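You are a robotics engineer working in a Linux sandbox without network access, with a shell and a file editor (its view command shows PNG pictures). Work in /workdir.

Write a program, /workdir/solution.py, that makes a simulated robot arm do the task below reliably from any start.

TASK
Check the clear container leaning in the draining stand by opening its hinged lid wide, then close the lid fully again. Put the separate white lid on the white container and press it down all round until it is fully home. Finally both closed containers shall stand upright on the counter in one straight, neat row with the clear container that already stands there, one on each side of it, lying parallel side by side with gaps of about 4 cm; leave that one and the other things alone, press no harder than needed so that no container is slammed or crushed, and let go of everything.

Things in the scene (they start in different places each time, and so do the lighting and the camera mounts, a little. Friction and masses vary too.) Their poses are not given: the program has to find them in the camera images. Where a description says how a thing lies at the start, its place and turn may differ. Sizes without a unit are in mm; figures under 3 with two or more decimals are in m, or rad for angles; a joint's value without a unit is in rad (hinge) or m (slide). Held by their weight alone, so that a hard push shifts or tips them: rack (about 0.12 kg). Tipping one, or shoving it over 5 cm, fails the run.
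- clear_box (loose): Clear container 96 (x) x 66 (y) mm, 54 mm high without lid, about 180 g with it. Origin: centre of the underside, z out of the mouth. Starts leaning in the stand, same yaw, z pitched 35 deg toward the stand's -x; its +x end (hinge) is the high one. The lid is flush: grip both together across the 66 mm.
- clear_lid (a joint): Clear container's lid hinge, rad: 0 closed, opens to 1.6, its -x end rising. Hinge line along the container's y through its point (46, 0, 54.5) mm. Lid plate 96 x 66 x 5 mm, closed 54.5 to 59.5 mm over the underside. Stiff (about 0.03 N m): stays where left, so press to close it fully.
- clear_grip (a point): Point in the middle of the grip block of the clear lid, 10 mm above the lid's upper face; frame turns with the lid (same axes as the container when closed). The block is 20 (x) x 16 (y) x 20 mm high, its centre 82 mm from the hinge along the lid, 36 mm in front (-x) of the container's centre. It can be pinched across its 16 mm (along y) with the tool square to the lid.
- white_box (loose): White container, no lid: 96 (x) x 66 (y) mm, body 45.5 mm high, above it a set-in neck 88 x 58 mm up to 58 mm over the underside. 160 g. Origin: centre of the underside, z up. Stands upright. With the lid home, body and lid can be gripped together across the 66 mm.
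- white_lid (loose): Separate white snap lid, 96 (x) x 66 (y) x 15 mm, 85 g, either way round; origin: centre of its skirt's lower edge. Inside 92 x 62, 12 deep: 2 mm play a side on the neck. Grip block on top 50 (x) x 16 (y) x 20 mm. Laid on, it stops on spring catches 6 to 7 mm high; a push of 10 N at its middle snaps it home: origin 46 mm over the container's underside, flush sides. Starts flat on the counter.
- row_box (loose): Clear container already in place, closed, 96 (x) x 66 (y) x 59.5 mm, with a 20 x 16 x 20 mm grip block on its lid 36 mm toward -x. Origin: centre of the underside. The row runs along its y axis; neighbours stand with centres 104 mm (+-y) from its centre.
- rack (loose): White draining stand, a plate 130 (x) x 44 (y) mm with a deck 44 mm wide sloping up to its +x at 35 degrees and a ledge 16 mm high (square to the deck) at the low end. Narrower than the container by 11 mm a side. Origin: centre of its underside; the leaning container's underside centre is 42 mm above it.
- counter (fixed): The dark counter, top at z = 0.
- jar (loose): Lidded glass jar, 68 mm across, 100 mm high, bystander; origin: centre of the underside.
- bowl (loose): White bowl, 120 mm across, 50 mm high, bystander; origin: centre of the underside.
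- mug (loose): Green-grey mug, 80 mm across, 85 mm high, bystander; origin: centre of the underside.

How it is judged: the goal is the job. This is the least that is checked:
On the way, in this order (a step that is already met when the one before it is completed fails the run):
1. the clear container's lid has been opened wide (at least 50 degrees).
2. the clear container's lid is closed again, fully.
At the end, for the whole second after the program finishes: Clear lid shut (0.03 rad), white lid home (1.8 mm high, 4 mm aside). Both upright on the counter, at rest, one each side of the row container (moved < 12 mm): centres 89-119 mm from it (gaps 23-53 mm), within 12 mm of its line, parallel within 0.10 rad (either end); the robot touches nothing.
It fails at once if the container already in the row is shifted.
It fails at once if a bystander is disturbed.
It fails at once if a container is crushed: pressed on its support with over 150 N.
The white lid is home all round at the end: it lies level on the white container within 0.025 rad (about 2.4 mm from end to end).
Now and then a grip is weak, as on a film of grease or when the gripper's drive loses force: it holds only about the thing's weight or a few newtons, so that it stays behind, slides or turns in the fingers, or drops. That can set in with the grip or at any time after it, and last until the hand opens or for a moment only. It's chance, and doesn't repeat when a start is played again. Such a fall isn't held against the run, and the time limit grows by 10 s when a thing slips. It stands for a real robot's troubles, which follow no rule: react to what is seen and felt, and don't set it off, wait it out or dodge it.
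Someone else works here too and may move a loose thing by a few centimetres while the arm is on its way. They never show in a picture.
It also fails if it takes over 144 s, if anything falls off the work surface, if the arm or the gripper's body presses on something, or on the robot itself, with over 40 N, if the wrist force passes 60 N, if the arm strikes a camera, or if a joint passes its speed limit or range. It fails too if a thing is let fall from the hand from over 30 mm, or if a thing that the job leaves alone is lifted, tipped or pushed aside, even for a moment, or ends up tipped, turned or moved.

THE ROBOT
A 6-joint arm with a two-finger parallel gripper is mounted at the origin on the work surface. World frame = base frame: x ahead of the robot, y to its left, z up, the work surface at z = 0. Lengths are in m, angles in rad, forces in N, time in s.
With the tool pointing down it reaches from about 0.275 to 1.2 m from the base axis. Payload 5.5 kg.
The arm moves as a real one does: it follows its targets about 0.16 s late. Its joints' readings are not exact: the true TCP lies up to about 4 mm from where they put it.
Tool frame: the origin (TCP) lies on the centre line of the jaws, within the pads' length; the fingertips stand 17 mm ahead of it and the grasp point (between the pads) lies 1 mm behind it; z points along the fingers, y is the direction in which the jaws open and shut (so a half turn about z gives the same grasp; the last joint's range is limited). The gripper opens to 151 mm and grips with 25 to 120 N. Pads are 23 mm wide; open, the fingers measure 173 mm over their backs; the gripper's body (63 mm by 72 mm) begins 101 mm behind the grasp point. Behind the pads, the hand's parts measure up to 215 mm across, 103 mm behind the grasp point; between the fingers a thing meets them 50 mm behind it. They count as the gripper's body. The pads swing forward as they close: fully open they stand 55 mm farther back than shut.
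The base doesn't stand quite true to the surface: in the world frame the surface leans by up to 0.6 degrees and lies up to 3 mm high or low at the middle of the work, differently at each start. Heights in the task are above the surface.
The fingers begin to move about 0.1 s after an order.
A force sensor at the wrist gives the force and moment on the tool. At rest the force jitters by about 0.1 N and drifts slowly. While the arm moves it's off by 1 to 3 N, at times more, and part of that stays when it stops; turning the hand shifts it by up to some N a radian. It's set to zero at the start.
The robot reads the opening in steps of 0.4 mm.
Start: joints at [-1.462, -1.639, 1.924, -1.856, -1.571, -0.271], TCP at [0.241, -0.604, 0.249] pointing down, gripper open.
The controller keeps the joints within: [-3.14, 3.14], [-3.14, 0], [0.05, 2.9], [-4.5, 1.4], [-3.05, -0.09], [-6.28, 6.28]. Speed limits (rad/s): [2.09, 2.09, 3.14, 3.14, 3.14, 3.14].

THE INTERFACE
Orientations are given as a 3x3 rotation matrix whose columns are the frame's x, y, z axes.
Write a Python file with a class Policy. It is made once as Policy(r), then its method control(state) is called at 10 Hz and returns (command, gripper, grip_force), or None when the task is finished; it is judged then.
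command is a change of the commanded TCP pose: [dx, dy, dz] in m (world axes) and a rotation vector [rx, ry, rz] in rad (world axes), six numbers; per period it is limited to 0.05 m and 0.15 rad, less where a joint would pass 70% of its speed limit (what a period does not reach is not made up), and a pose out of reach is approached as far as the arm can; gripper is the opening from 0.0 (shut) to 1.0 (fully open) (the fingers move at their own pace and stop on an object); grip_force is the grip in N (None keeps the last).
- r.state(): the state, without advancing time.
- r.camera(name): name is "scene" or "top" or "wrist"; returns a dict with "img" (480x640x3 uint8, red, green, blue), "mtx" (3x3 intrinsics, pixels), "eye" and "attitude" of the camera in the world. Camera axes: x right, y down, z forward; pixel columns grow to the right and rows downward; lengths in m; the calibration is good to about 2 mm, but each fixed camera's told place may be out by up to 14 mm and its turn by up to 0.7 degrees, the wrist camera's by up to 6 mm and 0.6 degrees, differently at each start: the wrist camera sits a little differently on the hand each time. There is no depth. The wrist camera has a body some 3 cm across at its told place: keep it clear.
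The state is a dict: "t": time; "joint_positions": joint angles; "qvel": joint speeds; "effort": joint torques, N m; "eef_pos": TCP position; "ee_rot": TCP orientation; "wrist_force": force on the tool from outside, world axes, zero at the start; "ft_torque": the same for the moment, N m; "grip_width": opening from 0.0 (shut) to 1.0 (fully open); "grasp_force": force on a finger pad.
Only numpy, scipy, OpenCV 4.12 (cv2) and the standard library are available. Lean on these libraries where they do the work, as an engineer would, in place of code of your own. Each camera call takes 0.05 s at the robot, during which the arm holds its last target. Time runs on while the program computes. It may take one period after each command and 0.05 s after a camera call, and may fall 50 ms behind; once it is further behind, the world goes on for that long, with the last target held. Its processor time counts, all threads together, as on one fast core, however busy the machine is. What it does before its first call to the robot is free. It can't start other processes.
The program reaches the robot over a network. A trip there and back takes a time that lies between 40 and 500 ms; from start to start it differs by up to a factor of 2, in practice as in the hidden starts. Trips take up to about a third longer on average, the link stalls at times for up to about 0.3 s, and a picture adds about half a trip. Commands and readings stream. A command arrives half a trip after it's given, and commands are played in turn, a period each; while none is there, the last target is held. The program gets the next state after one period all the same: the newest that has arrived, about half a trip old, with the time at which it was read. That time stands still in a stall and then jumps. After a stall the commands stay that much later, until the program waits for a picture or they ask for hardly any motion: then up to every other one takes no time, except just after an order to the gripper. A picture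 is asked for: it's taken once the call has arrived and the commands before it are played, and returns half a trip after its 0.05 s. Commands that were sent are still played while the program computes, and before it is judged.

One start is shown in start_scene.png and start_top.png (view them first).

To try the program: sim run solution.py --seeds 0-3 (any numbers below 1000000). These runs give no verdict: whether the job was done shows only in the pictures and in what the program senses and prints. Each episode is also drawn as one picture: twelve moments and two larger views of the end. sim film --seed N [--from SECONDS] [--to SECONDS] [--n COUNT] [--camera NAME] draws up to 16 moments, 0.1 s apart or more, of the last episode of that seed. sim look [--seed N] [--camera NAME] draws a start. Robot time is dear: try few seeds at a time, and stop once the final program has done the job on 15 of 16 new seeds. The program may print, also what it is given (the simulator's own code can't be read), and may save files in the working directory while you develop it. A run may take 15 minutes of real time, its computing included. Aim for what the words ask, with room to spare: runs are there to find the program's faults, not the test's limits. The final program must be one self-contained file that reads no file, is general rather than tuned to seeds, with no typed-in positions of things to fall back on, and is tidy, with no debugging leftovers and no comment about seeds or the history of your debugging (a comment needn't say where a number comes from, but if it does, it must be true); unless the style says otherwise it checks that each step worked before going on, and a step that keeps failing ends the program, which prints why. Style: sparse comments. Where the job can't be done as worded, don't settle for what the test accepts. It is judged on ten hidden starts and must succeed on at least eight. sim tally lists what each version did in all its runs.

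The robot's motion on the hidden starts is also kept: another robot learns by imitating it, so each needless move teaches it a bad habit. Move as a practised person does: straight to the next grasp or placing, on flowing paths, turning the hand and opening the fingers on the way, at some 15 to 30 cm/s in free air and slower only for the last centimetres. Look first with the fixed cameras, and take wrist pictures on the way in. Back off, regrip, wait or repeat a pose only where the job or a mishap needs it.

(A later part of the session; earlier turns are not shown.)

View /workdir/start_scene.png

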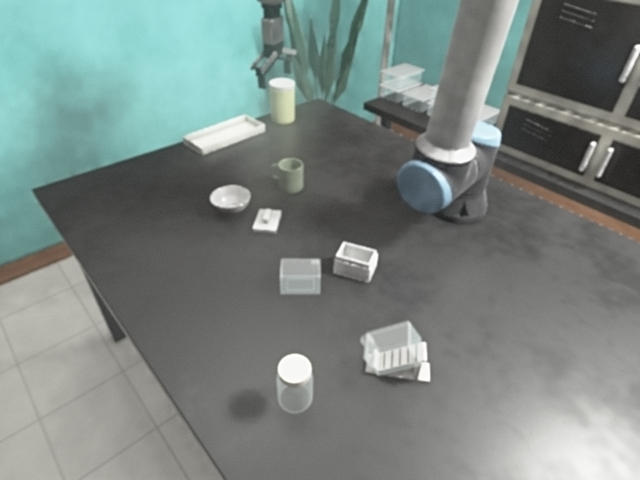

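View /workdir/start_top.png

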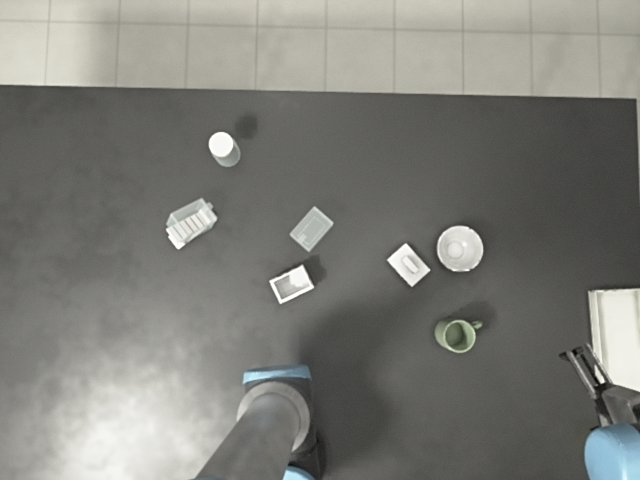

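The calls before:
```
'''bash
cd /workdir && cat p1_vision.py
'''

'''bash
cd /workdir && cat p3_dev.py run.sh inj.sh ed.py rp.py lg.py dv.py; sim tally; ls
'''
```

```text
"""Check the clear container, lid the white one, and stand both in a row with the third.

Poses are 4x4 matrices in metres. Things are found by fitting their edges to pictures: roughly with
the fixed cameras, then exactly with the wrist camera, whose mount is calibrated on the finger pads.
"""
import itertools
from collections import Counter, namedtuple

import cv2
import numpy as np
from scipy import ndimage
from scipy.optimize import least_squares, linear_sum_assignment
from scipy.spatial import Delaunay
from scipy.spatial.transform import Rotation

cv2.setNumThreads(1)
MM = 1e-3
inv, norm = np.linalg.inv, np.linalg.norm


# ---------------------------------------------------------------- geometry

def frame(rot, pos):
    pose = np.eye(4)
    pose[:3, :3], pose[:3, 3] = rot, pos
    return pose


def shift(x=0.0, y=0.0, z=0.0):
    return frame(np.eye(3), (x, y, z))


def turn(axis, angle):
    return frame(Rotation.from_euler(axis, angle).as_matrix(), 0)


def twist(v):
    """Pose of a translation v[:3] and a rotation vector v[3:]."""
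    return frame(cv2.Rodrigues(np.asarray(v[3:], float))[0], v[:3])


def rotvec(pose):
    return Rotation.from_matrix(pose[:3, :3]).as_rotvec()


def apply(pose, points):
    return points @ np.swapaxes(pose[..., :3, :3], -1, -2) + pose[..., None, :3, 3]


def yaw_of(pose):
    return np.arctan2(-pose[0, 1], pose[1, 1])


def tilt_of(pose):
    return np.arccos(np.clip(pose[2, 2], -1, 1))


def wrap(angle, period=2 * np.pi):
    return (angle + period / 2) % period - period / 2


def upright(pose, pivot=0.05):
    """The pose stood straight about the point at this height on its own axis."""
    return shift(*(pose @ (0, 0, pivot, 1))[:3]) @ turn("z", yaw_of(pose)) @ shift(z=-pivot)


def span(half, step):
    n = int(round(half / step))
    return np.arange(-n, n + 1) * step


def grid(xs, ys, zs):
    return np.stack(np.meshgrid(xs, ys, zs), -1).reshape(-1, 3)


# ---------------------------------------------------------------- shapes

# Edge samples: place, tangent, direction toward the darker side, and the weight of a contrast
# with the opposite sign.
Edges = namedtuple("Edges", "point tangent dark reverse")
SAMPLE = 3 * MM


def join(edges):
    return Edges(*map(np.concatenate, zip(*edges)))


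def pick(edges, keep):
    return Edges(*(a[keep] for a in edges))


def line(a, b, dark, reverse=0.3, step=SAMPLE):
    a, b = np.array(a, float), np.array(b, float)
    n = max(int(norm(b - a) / step), 2)
    point = a + np.outer((np.arange(n) + 1) / (n + 1), b - a)
    return Edges(point, np.tile((b - a) / norm(b - a), (n, 1)), np.tile(np.array(dark, float), (n, 1)),
                 np.full(n, reverse))


def mark(a, b, dark, **options):
    """An edge between two points given in mm."""
    return line(np.multiply(a, MM), np.multiply(b, MM), dark, **options)


def ring(radius, height, outward=1):
    angle = np.linspace(0, 2 * np.pi, 48, endpoint=False)
    out = np.c_[np.cos(angle), np.sin(angle), 0 * angle]
    return Edges((out * radius + (0, 0, height)) * MM, np.cross((0, 0, 1), out), out * outward, np.full(48, 0.3))


class Block:
    """A cuboid, given by its extents in mm."""

    def __init__(self, xs, ys, zs, pose=np.eye(4), opaque=True):
        self.limits = np.array([xs, ys, zs], float).T * MM
        self.pose, self.opaque = pose, opaque
        self.corners = apply(pose, np.array(list(itertools.product(*self.limits.T))))
        edges, faces = [], []
        for i, (j, k) in enumerate(((1, 2), (0, 2), (0, 1))):
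            for sj, sk in itertools.product((0, 1), repeat=2):
                ends = self.limits.copy()
                ends[:, j], ends[:, k] = self.limits[sj, j], self.limits[sk, k]
                normals = np.array([pose[:3, j] * (2 * sj - 1), pose[:3, k] * (2 * sk - 1)])
                edges.append(line(*apply(pose, ends), normals.sum(0)))
                faces.append(np.tile(normals, (len(edges[-1].point), 1, 1)))
        self.edges, self.faces = join(edges), np.concatenate(faces)

    def outline(self, eye):
        """The silhouette, and on opaque blocks also the whole rim of the bright top face."""
        seen = np.einsum("nfk,nk->nf", self.faces, eye - self.edges.point) > 0
        rim = seen.all(1) & (self.faces[:, 1] @ self.pose[:3, 2] > 0.5) & self.opaque
        dark = np.where(rim[:, None], self.faces[:, 0] - self.faces[:, 1], self.edges.dark)
        return pick(self.edges._replace(dark=dark), (seen[:, 0] != seen[:, 1]) | rim)

    def entry(self, eye, points):
        """Where the rays from the eye enter the block: 1 at the points, inf for a miss."""
        local = inv(self.pose)
        eye = apply(local, eye[None])
        t = (self.limits[:, None] - eye) / (apply(local, points) - eye + 1e-12)
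        near, far = t.min(0).max(1), t.max(0).min(1)
        return np.where(near < far, near, np.inf)

    def distance(self, points):
        local = apply(inv(self.pose), points)
        return norm(local - np.clip(local, *self.limits), axis=1)


class Shape:
    """Blocks, further visible edges, and for round things (radius, height) in mm."""

    def __init__(self, blocks=(), marks=(), cylinder=None):
        self.blocks, self.marks, self.cylinder = blocks, marks, cylinder
        self.points = np.concatenate([b.edges.point[::3] for b in blocks] + [b.corners for b in blocks]
                                     + [m.point[::3] for m in marks])

    def edges(self, eye):
        """Edges that stand out when seen from the eye."""
        found = []
        for owner, edges in [(b, b.outline(eye)) for b in self.blocks] + [(None, m) for m in self.marks]:
            keep = np.ones(len(edges.point), bool)
            for other in self.blocks:
                if other.opaque and owner is None:
                    keep &= other.entry(eye, edges.point) > 0.99
                elif other.opaque and other is not owner:
                    keep &= np.isinf(other.entry(eye, edges.point + edges.dark * MM))
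            found.append(pick(edges, keep))
        edges = join(found)
        sight = edges.point - eye
        across = norm(np.cross(edges.tangent, sight), axis=1) / norm(sight, axis=1)
        return pick(edges, np.diff(np.floor(np.cumsum(across)), prepend=0) > 0)

    def distance(self, points):
        gaps = [b.distance(points) for b in self.blocks]
        if self.cylinder:
            radius, height = np.multiply(self.cylinder, MM)
            gaps.append(np.hypot(np.maximum(norm(points[:, :2], axis=1) - radius, 0),
                                 np.maximum(points[:, 2] - height, 0)))
        return np.min(gaps, 0)


LONG, WIDE = (-48, 48), (-33, 33)
HINGE = shift(46 * MM, 0, 54.5 * MM)
LEAN = shift(z=42 * MM) @ turn("y", -np.radians(35))


def swung(angle):
    """Motion of the clear lid in its container's frame."""
    return HINGE @ turn("y", angle) @ inv(HINGE)


def clear_blocks(pose=np.eye(4)):
    return [Block(LONG, WIDE, (0, 59.5), pose, False), Block((-46, -26), (-8, 8), (59.5, 79.5), pose, False)]


def white_lid_blocks(z=0):
    return [Block(LONG, WIDE, (z, z + 15)), Block((-25, 25), (-8, 8), (z + 15, z + 35))]


def white_mouth(x=41, y=26, z=58):
    return [mark((-x, s * y, z), (x, s * y, z), (0, -s, 0)) for s in (-1, 1)] + \
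           [mark((s * x, -y, z), (s * x, y, z), (-s, 0, 0)) for s in (-1, 1)]


def deck_slots():
    slots = [mark((x + s * 1.7, -19, 0), (x + s * 1.7, 19, 0), (-s, 0, 0), reverse=0.0)
             for x in span(36, 18) for s in (-1, 1)]
    return [Edges(apply(LEAN, e.point), e.tangent, e.dark @ LEAN[:3, :3].T, e.reverse) for e in slots]


CLEAR = Shape(clear_blocks())
CLEAR_BODY = Shape([Block(LONG, WIDE, (0, 54), opaque=False)])
CLEAR_LID = Shape([Block(LONG, WIDE, (54.5, 59.5), opaque=False), CLEAR.blocks[1]])
WHITE_BOX = Shape([Block(LONG, WIDE, (0, 45.5)), Block((-44, 44), (-29, 29), (45.5, 58))], white_mouth())
WHITE_LID = Shape(white_lid_blocks())
WHITE_SHUT = Shape([Block(LONG, WIDE, (0, 61)), white_lid_blocks(46)[1]])
RACK_BLOCKS = [Block((-65, 65), (-22, 22), (0, 4)), Block((-48, 55), (-22, 22), (-4, 0), LEAN),
               Block((-52, -48), (-22, 22), (-4, 16), LEAN)]
RACK = Shape(RACK_BLOCKS, deck_slots())
FULL_RACK = Shape(RACK_BLOCKS + clear_blocks(LEAN), deck_slots())
JAR = Shape(marks=[ring(30, 100)], cylinder=(34, 100))
BOWL = Shape(marks=[ring(60, 50)], cylinder=(60, 50))
MUG = Shape([Block((42, 68), (-4, 4), (60, 70))], [ring(40, 85), ring(36, 85, -1)], (40, 85))


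# ---------------------------------------------------------------- the hand

OPENING = 151 * MM
LINK = 80 * MM


def fingertip(width):
    """How far the fingertips stand ahead of the TCP at this opening."""
    return 17 * MM - LINK + np.sqrt(LINK ** 2 - (width / 2 + 0.5 * MM) ** 2)


def pad_edges(width):
    """Outline of the two fingertips as the wrist camera sees it, in the tool frame."""
    tip, edges = fingertip(width) / MM, []
    for s in (-1, 1):
        y, back = s * (width / 2 / MM + 0.2), s * (width / 2 / MM + 10.4)
        edges += [mark((11.5, y + s * 4, tip), (11.5, y + s * 9, tip), (-1, 0, 0), reverse=0.6, step=0.6 * MM),
                  mark((10.2, back, tip - 3), (10.2, back, tip - 28), (0, -s, 0), reverse=0.6, step=2 * MM)]
        if width > 50 * MM:
            edges.append(mark((11.5, y, tip), (-11.5, y, tip), (0, s, 0), reverse=0.6, step=1.5 * MM))
    return join(edges)


def hand_parts(width):
    """Corners, in the tool frame, of convex pieces that enclose the fingers, their links and the body."""
    y, tip = width / 2 / MM, fingertip(width) / MM

    def corners(*extents):
        return list(itertools.product(*extents))

    parts = [corners((-18, 18), (-36, 36), (-118, -135))]
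    for s in (-1, 1):
        parts += [corners((-12, 12), (s * y, s * (y + 11)), (tip, tip - 40)),
                  corners((-11, 11), (s * (y + 8), s * (y + 20)), (tip - 38, tip - 49))
                  + corners((-11, 11), (s * 7, s * 19), (-100,)),
                  corners((-18, 18), (s * (y + 17), s * (y + 37)), (tip - 57, tip - 75))
                  + corners((-18, 18), (s * 14, s * 36), (-125,))]
    return [np.array(p) * MM for p in parts]


def joint_angles(tool):
    """Inverse kinematics (UR10e dimensions) with the elbow up and the wrist down; q6 is up to whole turns."""
    d1, a2, a3, d4, d5, d6 = 0.1807, 0.6127, 0.57155, 0.17415, 0.11985, 0.382
    x, y, z = tool[:3, :3].T
    wrist = tool[:3, 3] - d6 * z
    q1 = np.arctan2(wrist[1], wrist[0]) - np.arcsin(min(d4 / norm(wrist[:2]), 1))
    out, side = np.array([np.cos(q1), np.sin(q1), 0]), np.array([-np.sin(q1), np.cos(q1), 0])
    link = np.cross(z, side) / norm(np.cross(z, side))
    r, h = (wrist - d5 * link) @ out, (wrist - d5 * link)[2] - d1
    q3 = np.arccos(np.clip((r * r + h * h - a2 * a2 - a3 * a3) / (2 * a2 * a3), -1, 1))
    q2 = -np.arctan2(h, r) - np.arctan2(a3 * np.sin(q3), a2 + a3 * np.cos(q3))
    q4 = -np.arctan2(link[2], link @ out) - np.pi / 2 - q2 - q3
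    return np.array([q1, q2, q3, q4, -np.arccos(z @ side), np.arctan2(-x @ side, -y @ side)])


# ---------------------------------------------------------------- vision

Fit = namedtuple("Fit", "pose quality")
BINS = 16


class View:
    """A picture with its camera's pose."""

    def __init__(self, shot):
        self.image, self.mtx = shot["img"], shot["mtx"]
        self.pose = frame(shot["attitude"], shot["eye"])
        self.gray = cv2.GaussianBlur(cv2.cvtColor(self.image, cv2.COLOR_RGB2GRAY).astype(np.float32), (0, 0), 0.8)
        self.slope = np.dstack([cv2.Sobel(self.gray, cv2.CV_32F, *d, scale=1 / 8) for d in ((1, 0), (0, 1))])
        self.free = np.ones(self.gray.shape, np.uint8)
        self.maps = {}

    def project(self, points):
        q = (points - self.pose[:3, 3]) @ (self.pose[:3, :3] @ self.mtx.T)
        return q[..., :2] / np.maximum(q[..., 2:], 1e-3)

    def on_plane(self, pixel, z):
        ray = self.pose[:3, :3] @ inv(self.mtx) @ (*pixel, 1)
        return self.pose[:3, 3] + ray * (z - self.pose[2, 3]) / ray[2]

    def hide(self, points):
        hull = cv2.convexHull(self.project(points).round().astype(np.int32))
        cv2.fillConvexPoly(self.free, hull, 0)
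        cv2.polylines(self.free, [hull], True, 0, 7)

    def shows(self, uv):
        u, v = np.moveaxis(uv.round().astype(int), -1, 0)
        inside = (u > 2) & (u < 637) & (v > 2) & (v < 477)
        return inside & (self.free[v.clip(0, 479), u.clip(0, 639)] > 0)

    def edges(self, shape, pose):
        return shape.edges(apply(inv(pose), self.pose[None, :3, 3])[0])

    def trace(self, edges, pose):
        """Pixels of the edge samples, and unit normals toward their darker side."""
        uv, along, dark = (self.project(apply(pose, edges.point + d * 1e-4)) for d in (0, edges.tangent, edges.dark))
        normal = (along - uv)[:, ::-1] * (1, -1)
        normal *= np.where(((dark - uv) * normal).sum(1) < 0, -1, 1)[:, None]
        return uv, normal / (norm(normal, axis=1, keepdims=True) + 1e-12)

    def edge_maps(self, reach):
        """Per direction of darkening, how clear an edge lies within reach of each pixel (half size)."""
        if reach not in self.maps:
            gx, gy = cv2.split(cv2.resize(self.slope, (320, 240), interpolation=cv2.INTER_AREA))
            kernel = cv2.getStructuringElement(cv2.MORPH_ELLIPSE, (2 * reach + 1,) * 2)
            maps = []
            for angle in np.arange(BINS) * 2 * np.pi / BINS:
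                c, s = float(np.cos(angle)), float(np.sin(angle))
                e = np.maximum(-(gx * c + gy * s) - 1.5 * np.abs(gy * c - gx * s) - 0.7, 0)
                e = cv2.GaussianBlur(cv2.dilate(e / (e + 2.5), kernel), (0, 0), 0.5 + reach / 2)
                maps.append(e)
            self.maps[reach] = np.array(maps)
        return self.maps[reach]

    def score(self, shape, centre, moves, reach):
        """Edge evidence for the shape at centre, displaced by each of the moves (world frame)."""
        edges = self.edges(shape, centre)
        edges = pick(edges, slice(None, None, max(len(edges.point) // 70, 1)))
        _, normal = self.trace(edges, centre)
        k = np.round(np.arctan2(normal[:, 1], normal[:, 0]) * BINS / (2 * np.pi)).astype(int) % BINS
        uv = self.project(apply(centre, edges.point) + moves[:, None])
        u, v = (uv[..., 0] / 2).astype(int).clip(0, 319), (uv[..., 1] / 2).astype(int).clip(0, 239)
        maps = self.edge_maps(reach)
        value = np.maximum(maps[k, v, u], maps[(k + BINS // 2) % BINS, v, u] * edges.reverse)
        return np.where(self.shows(uv), value, 0.25).mean(1)

    def search(self, shape, centres, moves, reach, count=3):
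        """Score and pose of the most promising of the centres, each at its best move."""
        scores = np.array([self.score(shape, c, moves, reach) for c in centres])
        return [(scores[i].max(), shift(*moves[scores[i].argmax()]) @ centres[i])
                for i in np.argsort(-scores.max(1))[:count]]

    def match(self, edges, pose, reach):
        """For each sample the image edge within reach along its normal: pixel, normal and confidence."""
        uv, normal = self.trace(edges, pose)
        steps = span(reach + 0.5, 0.5)
        taps = (uv[:, None, None] + normal[:, None, None] * steps[:, None, None]
                + (normal[:, ::-1] * (1, -1))[:, None, None] * np.array([[-1.5], [0], [1.5]])).astype(np.float32)
        slope = cv2.remap(self.slope, taps.reshape(len(uv), -1, 2), None, cv2.INTER_LINEAR)
        drop = -np.einsum("nstk,nk->ns", slope.reshape(taps.shape), normal) / 3
        drop = np.maximum(drop, -drop * edges.reverse[:, None])
        peak = (drop[:, 1:-1] >= drop[:, :-2]) & (drop[:, 1:-1] > drop[:, 2:])
        merit = peak * np.sqrt(drop[:, 1:-1]) * np.exp(-(steps[1:-1] / reach) ** 2)
        rows, at = np.arange(len(uv)), merit.argmax(1) + 1
        a, b, c = drop[rows, at - 1], drop[rows, at], drop[rows, at + 1]
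        offset = steps[at] + np.clip(0.25 * (a - c) / np.minimum(a - 2 * b + c, -1e-6), -0.5, 0.5)
        strength = np.maximum(b - 0.6, 0) * peak[rows, at - 1] * self.shows(uv)
        return uv + normal * offset[:, None], normal, strength / (strength + 2)

    def refine(self, shape, pose, sigma, reaches=(6, 3, 2)):
        """Fit the pose; sigma is how far it may stray along and about its own axes."""
        x = np.zeros(6)
        for reach in reaches:
            edges = self.edges(shape, pose @ twist(x * sigma))
            target, normal, weight = self.match(edges, pose @ twist(x * sigma), reach)

            def error(x):
                return ((self.project(apply(pose @ twist(x * sigma), edges.point)) - target) * normal).sum(1)

            x = solve(error, x, weight, reach / 4)
        pose = pose @ twist(x * sigma)
        return Fit(pose, self.quality(edges, pose))

    def quality(self, edges, pose):
        """Share of the edges that the picture bears out."""
        target, _, weight = self.match(edges, pose, 2)
        uv = self.project(apply(pose, edges.point))
        miss, shown = norm(uv - target, axis=1), self.shows(uv)
        return (weight * np.exp(-miss ** 2 / 2)).sum() / max(shown.sum(), 0.6 * len(shown))

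    def locate(self, shape, centres, moves, sigma, reach, count=3):
        reaches = (2 * reach + 2, 3, 2) if reach > 1 else (3, 2)
        fits = [self.refine(shape, p, sigma, reaches) for _, p in self.search(shape, centres, moves, reach, count)]
        return max(fits, key=lambda fit: fit.quality)

    def polish(self, shape, fit, sigma):
        """Restart from close by, in case the fit has settled on an edge parallel to the right one."""
        edges, sight = self.edges(shape, fit.pose), fit.pose[:3, 3] - self.pose[:3, 3]
        steps = [fit.pose[:3, 0] * 4 * MM, fit.pose[:3, 1] * 4 * MM, sight / norm(sight) * 2 * sigma[2]]
        starts = [shift(*(s * step)) @ fit.pose for step in steps for s in (-1, 1)]
        starts.sort(key=lambda pose: -self.quality(edges, pose))
        return max([fit] + [self.refine(shape, pose, sigma, (3, 2)) for pose in starts[:3]], key=lambda f: f.quality)


def solve(error, x, weight, scale):
    """Robust fit of pixel errors, with a unit prior on the parameters."""
    def residual(x):
        e = error(x) / scale
        return np.r_[np.sign(e) * np.sqrt(weight * np.log1p(e * e)), x]
    return least_squares(residual, x, method="lm", xtol=1e-3, ftol=1e-3, max_nfev=60).x


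def plane_moves(half, step):
    moves = grid(span(half, step), span(half, step), [0])
    return moves[norm(moves, axis=1) <= half + step / 2]


class Mount:
    """Correction of the wrist camera's told place, fitted to the pads in all pictures so far."""
    SIGMA = np.array([3 * MM] * 3 + [0, 0, 0.003])  # the pads do not tell a tilt from a shift

    def __init__(self):
        self.x, self.seen, self.told = np.zeros(6), [], None

    @property
    def pose(self):
        """The camera in the tool frame."""
        return self.told @ twist(self.x * self.SIGMA)

    def update(self, view, told, width):
        edges, same = pad_edges(width), np.eye(4)
        if not self.seen:
            self.told = view.pose = told
            moves = grid(span(9 * MM, MM), span(9 * MM, MM), span(6 * MM, 2 * MM))
            best = moves[view.score(Shape(marks=[edges]), same, moves @ told[:3, :3].T, 1).argmax()]
            self.x[:3] = -best / self.SIGMA[:3]

        def error(x):
            view.pose = self.told @ twist(x * self.SIGMA)
            return ((view.project(point) - target) * normal).sum(1)

        for reach in (3, 2):
            view.pose = self.pose
            matches = self.seen + [(edges.point, *view.match(edges, same, reach))]
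            point, target, normal, weight = map(np.concatenate, zip(*matches))
            self.x = solve(error, self.x, weight, reach / 4)
        self.seen = matches


ON_COUNTER = np.array([20 * MM, 20 * MM, 3 * MM, 0.003, 0.003, 0.2])
ASKEW = np.array([10 * MM, 10 * MM, 6 * MM, 0.05, 0.05, 0.2])
LEVEL_KNOWN = np.array([20 * MM, 20 * MM, 1 * MM, 0.001, 0.001, 0.2])


# Outlines are rough poses of one patch, as seen at different thresholds.
Patch = namedtuple("Patch", "outlines brightness")


def apart(a, b):
    return norm(a[:2, 3] - b[:2, 3])


def bright_patches(view):
    """The bright or green, sharply outlined patches within the arm's reach."""
    red, green, blue = cv2.split(cv2.GaussianBlur(view.image, (0, 0), 1).astype(np.float32))
    level = view.gray + 3 * np.maximum(green - np.maximum(red, blue) - 2, 0)
    smooth = cv2.medianBlur(level.clip(0, 255).astype(np.uint8), 5)
    rise = cv2.morphologyEx(smooth, cv2.MORPH_TOPHAT, np.ones((71, 71), np.uint8))
    steep = cv2.dilate(np.hypot(*np.gradient(level)), np.ones((5, 5), np.uint8))
    patches = []
    for threshold in (25, 45, 70, 100):
        mask = cv2.morphologyEx((rise > threshold).astype(np.uint8), cv2.MORPH_OPEN, np.ones((2, 2), np.uint8))
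        for contour in cv2.findContours(mask, cv2.RETR_EXTERNAL, cv2.CHAIN_APPROX_NONE)[0]:
            if cv2.contourArea(contour) < 400 or np.percentile(steep[contour[:, 0, 1], contour[:, 0, 0]], 25) < 4:
                continue
            rect = cv2.minAreaRect(contour)
            corners = np.array([view.on_plane(p, 0.04) for p in cv2.boxPoints(rect)])
            centre, side = corners.mean(0), max(corners[1] - corners[0], corners[2] - corners[1], key=norm)
            size = max(rect[1]) * norm(centre - view.pose[:3, 3]) / view.mtx[0, 0]
            if size > 0.19 or not 0.27 < norm(centre[:2]) < 1.0:
                continue
            pose = shift(*centre[:2]) @ turn("z", np.arctan2(side[1], side[0]))
            same = next((p for p in patches if apart(p.outlines[0], pose) < 0.04), None)
            if same is None:
                inside = cv2.drawContours(np.zeros_like(mask), [contour], 0, 1, -1) > 0
                patches.append(Patch([pose], np.percentile(view.gray[inside], 85)))
            elif all(apart(p, pose) > 0.012 or abs(wrap(yaw_of(p) - yaw_of(pose), np.pi)) > 0.15
                     for p in same.outlines):
                same.outlines.append(pose)
    return patches


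def identify(view, other, shapes, taken, spread):
    """Share out the view's patches among the named shapes, by how well both cameras bear them out."""
    patches = [p for p in bright_patches(view) if all(apart(p.outlines[0], pose) > 0.06 for pose in taken)]
    merit, found = np.zeros((len(shapes), len(patches))), {}
    near, far = plane_moves(28 * MM, 4 * MM), plane_moves(44 * MM, 4 * MM)
    for (i, shape), (j, patch) in itertools.product(enumerate(shapes.values()), enumerate(patches)):
        white = shape in (WHITE_BOX, WHITE_LID, WHITE_SHUT)
        if shape.cylinder:
            yaws, outlines = span(2.8, 0.4) if shape.blocks else [0], patch.outlines[:1]
        else:
            yaws = span(max(spread, 0.3 * (shape is FULL_RACK)), 0.15)
            yaws, outlines = yaws if white else np.r_[yaws, yaws + np.pi], patch.outlines
        centres = [pose @ turn("z", a) for pose in outlines for a in yaws]
        ranked = [(score + other.score(shape, pose, far, 1).max(), pose)
                  for score, pose in view.search(shape, centres, near, 1, 2)]
        merit[i, j], found[i, j] = max(ranked, key=lambda pair: pair[0])
        merit[i, j] += white * min(patch.brightness, 230) / 250
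    names = list(shapes)
    return {names[i]: view.refine(shapes[names[i]], found[i, j], LEVEL_KNOWN, (3, 2))
            for i, j in zip(*linear_sum_assignment(-merit))}


def survey(top, scene, shapes, taken=()):
    """Poses of the named shapes, from the top camera or, where glare or shadow spoils its view, the other."""
    fits = identify(top, scene, shapes, taken, 0.15)
    sure = {name: fit.pose for name, fit in fits.items() if fit.quality > 0.52}
    rest = {name: shape for name, shape in shapes.items() if name not in sure}
    if rest:
        for name, fit in identify(scene, top, rest, [*taken, *sure.values()], 1.5).items():
            if name not in fits or fit.quality > fits[name].quality:
                fits[name] = fit
    return {name: fit.pose for name, fit in fits.items() if fit.quality > 0.3}
```

```text


import pickle, time, os
np.set_printoptions(precision=3, suppress=True, linewidth=200)
class _R:
    def __init__(s, r, p): s.r, s.p = r, p
    def state(s): return s.r.state()
    def camera(s, n):
        c = s.r.camera(n)
        s.p.put(('pic', dict(c, tag=n, state=s.r.state(), width=s.p.arm.width, held=s.p.held, in_hand=s.p.in_hand, poses=dict(s.p.poses), holding=s.p.arm.holding)))
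        return c
APEX = False
_P = Policy
class Policy(_P):
    def __init__(s, r):
        s.fn = 'data/run_%d.pkl' % (time.time() * 1e6); s.f = open(s.fn, 'wb'); print(s.fn)
        super().__init__(_R(r, s))
    def put(s, x): pickle.dump(x, s.f); s.f.flush()
    def control(s, st):
        out = super().control(st)
        s.put(('st', dict(st, aim=s.arm.aim.copy(), g=s.arm.width)))
        return out
#!/bin/bash
cd /workdir; cat p1_vision.py p2_task.py | grep -v "^ *#D " > solution.py; cat p1_vision.py p2_task.py p3_dev.py $2 | sed "s/#D //" > dev.py
sim run dev.py --seeds $1 | tee last.txt
python3 - <<'P'
import re,os
t=open('last.txt').read()
for b in re.split(r'(?m)^(?=seed \d+: )',t):
    m=re.match(r'seed (\d+):',b); f=re.search(r'data/run_\d+.pkl',b)
    if m and f: os.rename(f[0],'data/r%s.pkl'%m[1])
P
#!/bin/bash
# seed name after length
cd /workdir; f=dev_$1.py; (cat p1_vision.py p2_task.py p3_dev.py; echo "FAULT=('$2',$3,$4)"; cat inject.py) | sed "s/#D //" > $f
sim run $f --seeds $1 > out_$1.txt; mv $(grep -o 'data/run_[0-9]*.pkl' out_$1.txt) data/r$1.pkl; rm $f
class Ed:
    def __init__(s,f): s.f=f; s.s=open(f).read()
    def rep(s,a,b):
        assert s.s.count(a)==1,(s.s.count(a),a); s.s=s.s.replace(a,b)
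    def between(s,a,b,new):
        i=s.s.index(a); j=s.s.index(b,i) if b else len(s.s); s.s=s.s[:i]+new+s.s[j:]
    def save(s): open(s.f,'w').write(s.s)
from dv import *
import solution as S
from solution import *
def views(seed):
    """wrist views as the policy had them, with the poses it held at the following picture"""
    P,L=load(f'data/r{seed}.pkl'); W=[p for p in P if p['tag']=='wrist']; m=Mount(); V=[]
    for i,p in enumerate(W):
        v=View(p); st=p['state']; told=m.told if m.told is not None else inv(frame(st['ee_rot'],st['eef_pos']))@v.pose
        v.tool=v.pose@inv(told); gap=st['grip_width']*OPENING
        if not p['held'] and abs(gap-p['width'])<MM: m.update(v,told,p['width'])
        v.pose=m.pose
        for part in hand_parts(gap): v.hide(part)
        v.free0=v.free.copy(); v.mount=m.pose; v.mx=m.x*m.SIGMA; v.p=p; v.nxt=W[min(i+1,len(W)-1)]
        if p['held']:
            sh=dict(clear=CLEAR,lid=WHITE_LID,white=WHITE_SHUT)[p['held']]; v.hs=sh
            for b in sh.blocks: v.hide(apply(p['in_hand'],b.corners))
        v.pose=v.tool@m.pose; V.append(v)
    return V,P,L
from ld import *
import sys
P,L=load(f'data/r{sys.argv[1]}.pkl'); a,b=map(float,sys.argv[2:4]); k=int(sys.argv[4]) if len(sys.argv)>4 else 1
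for l in L[::k]:
    if a<=l['t']<=b: print('%.2f aim %.1f z %.2f p %.2f'%(l['t'],l['aim'][2]*1e3,l['eef_pos'][2]*1e3,l['aim'][4]),l['wrist_force'].round(1),l['ft_torque'].round(2),'g %.0f %.1f'%(l['g']*1e3,l['grip_width']*151),round(l['grasp_force'],1))
from ld import *
import time
def draw(view,items,box=None,k=3):
    im=cv2.resize(view.image[...,::-1],None,fx=k,fy=k,interpolation=cv2.INTER_CUBIC).copy()
    fr=cv2.resize(view.free,None,fx=k,fy=k,interpolation=cv2.INTER_NEAREST); im[fr==0,0]=np.minimum(im[fr==0,0].astype(int)+50,255)
    U=[]
    for e,pose in items:
        if not hasattr(e,'point'): e=view.edges(e,pose)
        uv,_=view.trace(e,pose); U.append(uv)
        for u in uv: cv2.circle(im,tuple(((u+.5)*k-.5).round().astype(int).tolist()),1,(0,0,255),-1)
    if box is None: return im
    c=(U[0].min(0)+U[0].max(0))/2; x=int(np.clip(c[0]-box[0]/2,0,640-box[0])); y=int(np.clip(c[1]-box[1]/2,0,480-box[1]))
    return im[y*k:(y+box[1])*k,x*k:(x+box[0])*k]
def tile(I,n,f='m.png'):
    I=list(I)
    while len(I)%n: I.append(I[0]*0)
    cv2.imwrite(f,np.vstack([np.hstack(I[i:i+n]) for i in range(0,len(I),n)]))
version 1, grab.py: 31 runs, on seeds 0-23,74,100,121,124-125,136,154; peak wrist force 0 N, highest fall 0 mm, largest shift of a thing to be left alone 0 mm
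version 2, probe.py: 1 runs, on seeds 0; peak wrist force 60 N, highest fall 0 mm, largest shift of a thing to be left alone 0 mm
version 3, probe.py: 1 runs, on seeds 0; peak wrist force 35 N, highest fall 0 mm, largest shift of a thing to be left alone 0 mm
version 4, dev.py: 1 runs, on seeds 0; peak wrist force 12 N, highest fall 17 mm, largest shift of a thing to be left alone 0 mm
version 5, dev.py: 4 runs, on seeds 0-3; peak wrist force 38 N, highest fall 0 mm, largest shift of a thing to be left alone 0 mm
version 6, dev.py: 6 runs, on seeds 4-9; peak wrist force 19 N, highest fall 0 mm, largest shift of a thing to be left alone 0 mm
version 7, dev_10.py: 1 runs, on seeds 10; peak wrist force 19 N, highest fall 36 mm, largest shift of a thing to be left alone 0 mm
version 8, dev_11.py: 1 runs, on seeds 11; peak wrist force 19 N, highest fall 0 mm, largest shift of a thing to be left alone 0 mm
version 9, dev_16.py: 1 runs, on seeds 16; peak wrist force 61 N, highest fall 41 mm, largest shift of a thing to be left alone 0 mm
version 10, dev_125.py: 1 runs, on seeds 125; peak wrist force 24 N, highest fall 0 mm, largest shift of a thing to be left alone 0 mm
version 11, dev_13.py: 1 runs, on seeds 13; peak wrist force 19 N, highest fall 48 mm, largest shift of a thing to be left alone 0 mm
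version 12, dev.py: 1 runs, on seeds 74; peak wrist force 0 N, highest fall 0 mm, largest shift of a thing to be left alone 0 mm
The program as it stands hasn't run.
data
dev.py
dv.py
ed.py
grab.py
inj.sh
inject.py
last.txt
ld.py
lg.py
looks
m.png
m2.png
out.txt
out_10.txt
out_11.txt
out_125.txt
out_13.txt
out_16.txt
p1_vision.py
p2_task.py
p3_dev.py
pics
probe.py
rp.py
run.sh
sol_old.py
solution.py
start_scene.png
start_top.png
t1.py
t10.py
t11.py
t12.py
t13.py
t14.py
t15.py
t16.py
t17.py
t18.py
t19.py
t2.py
t20.py
t3.py
t4.py
t5.py
t6.py
t7.py
t8.py
t9.py
```

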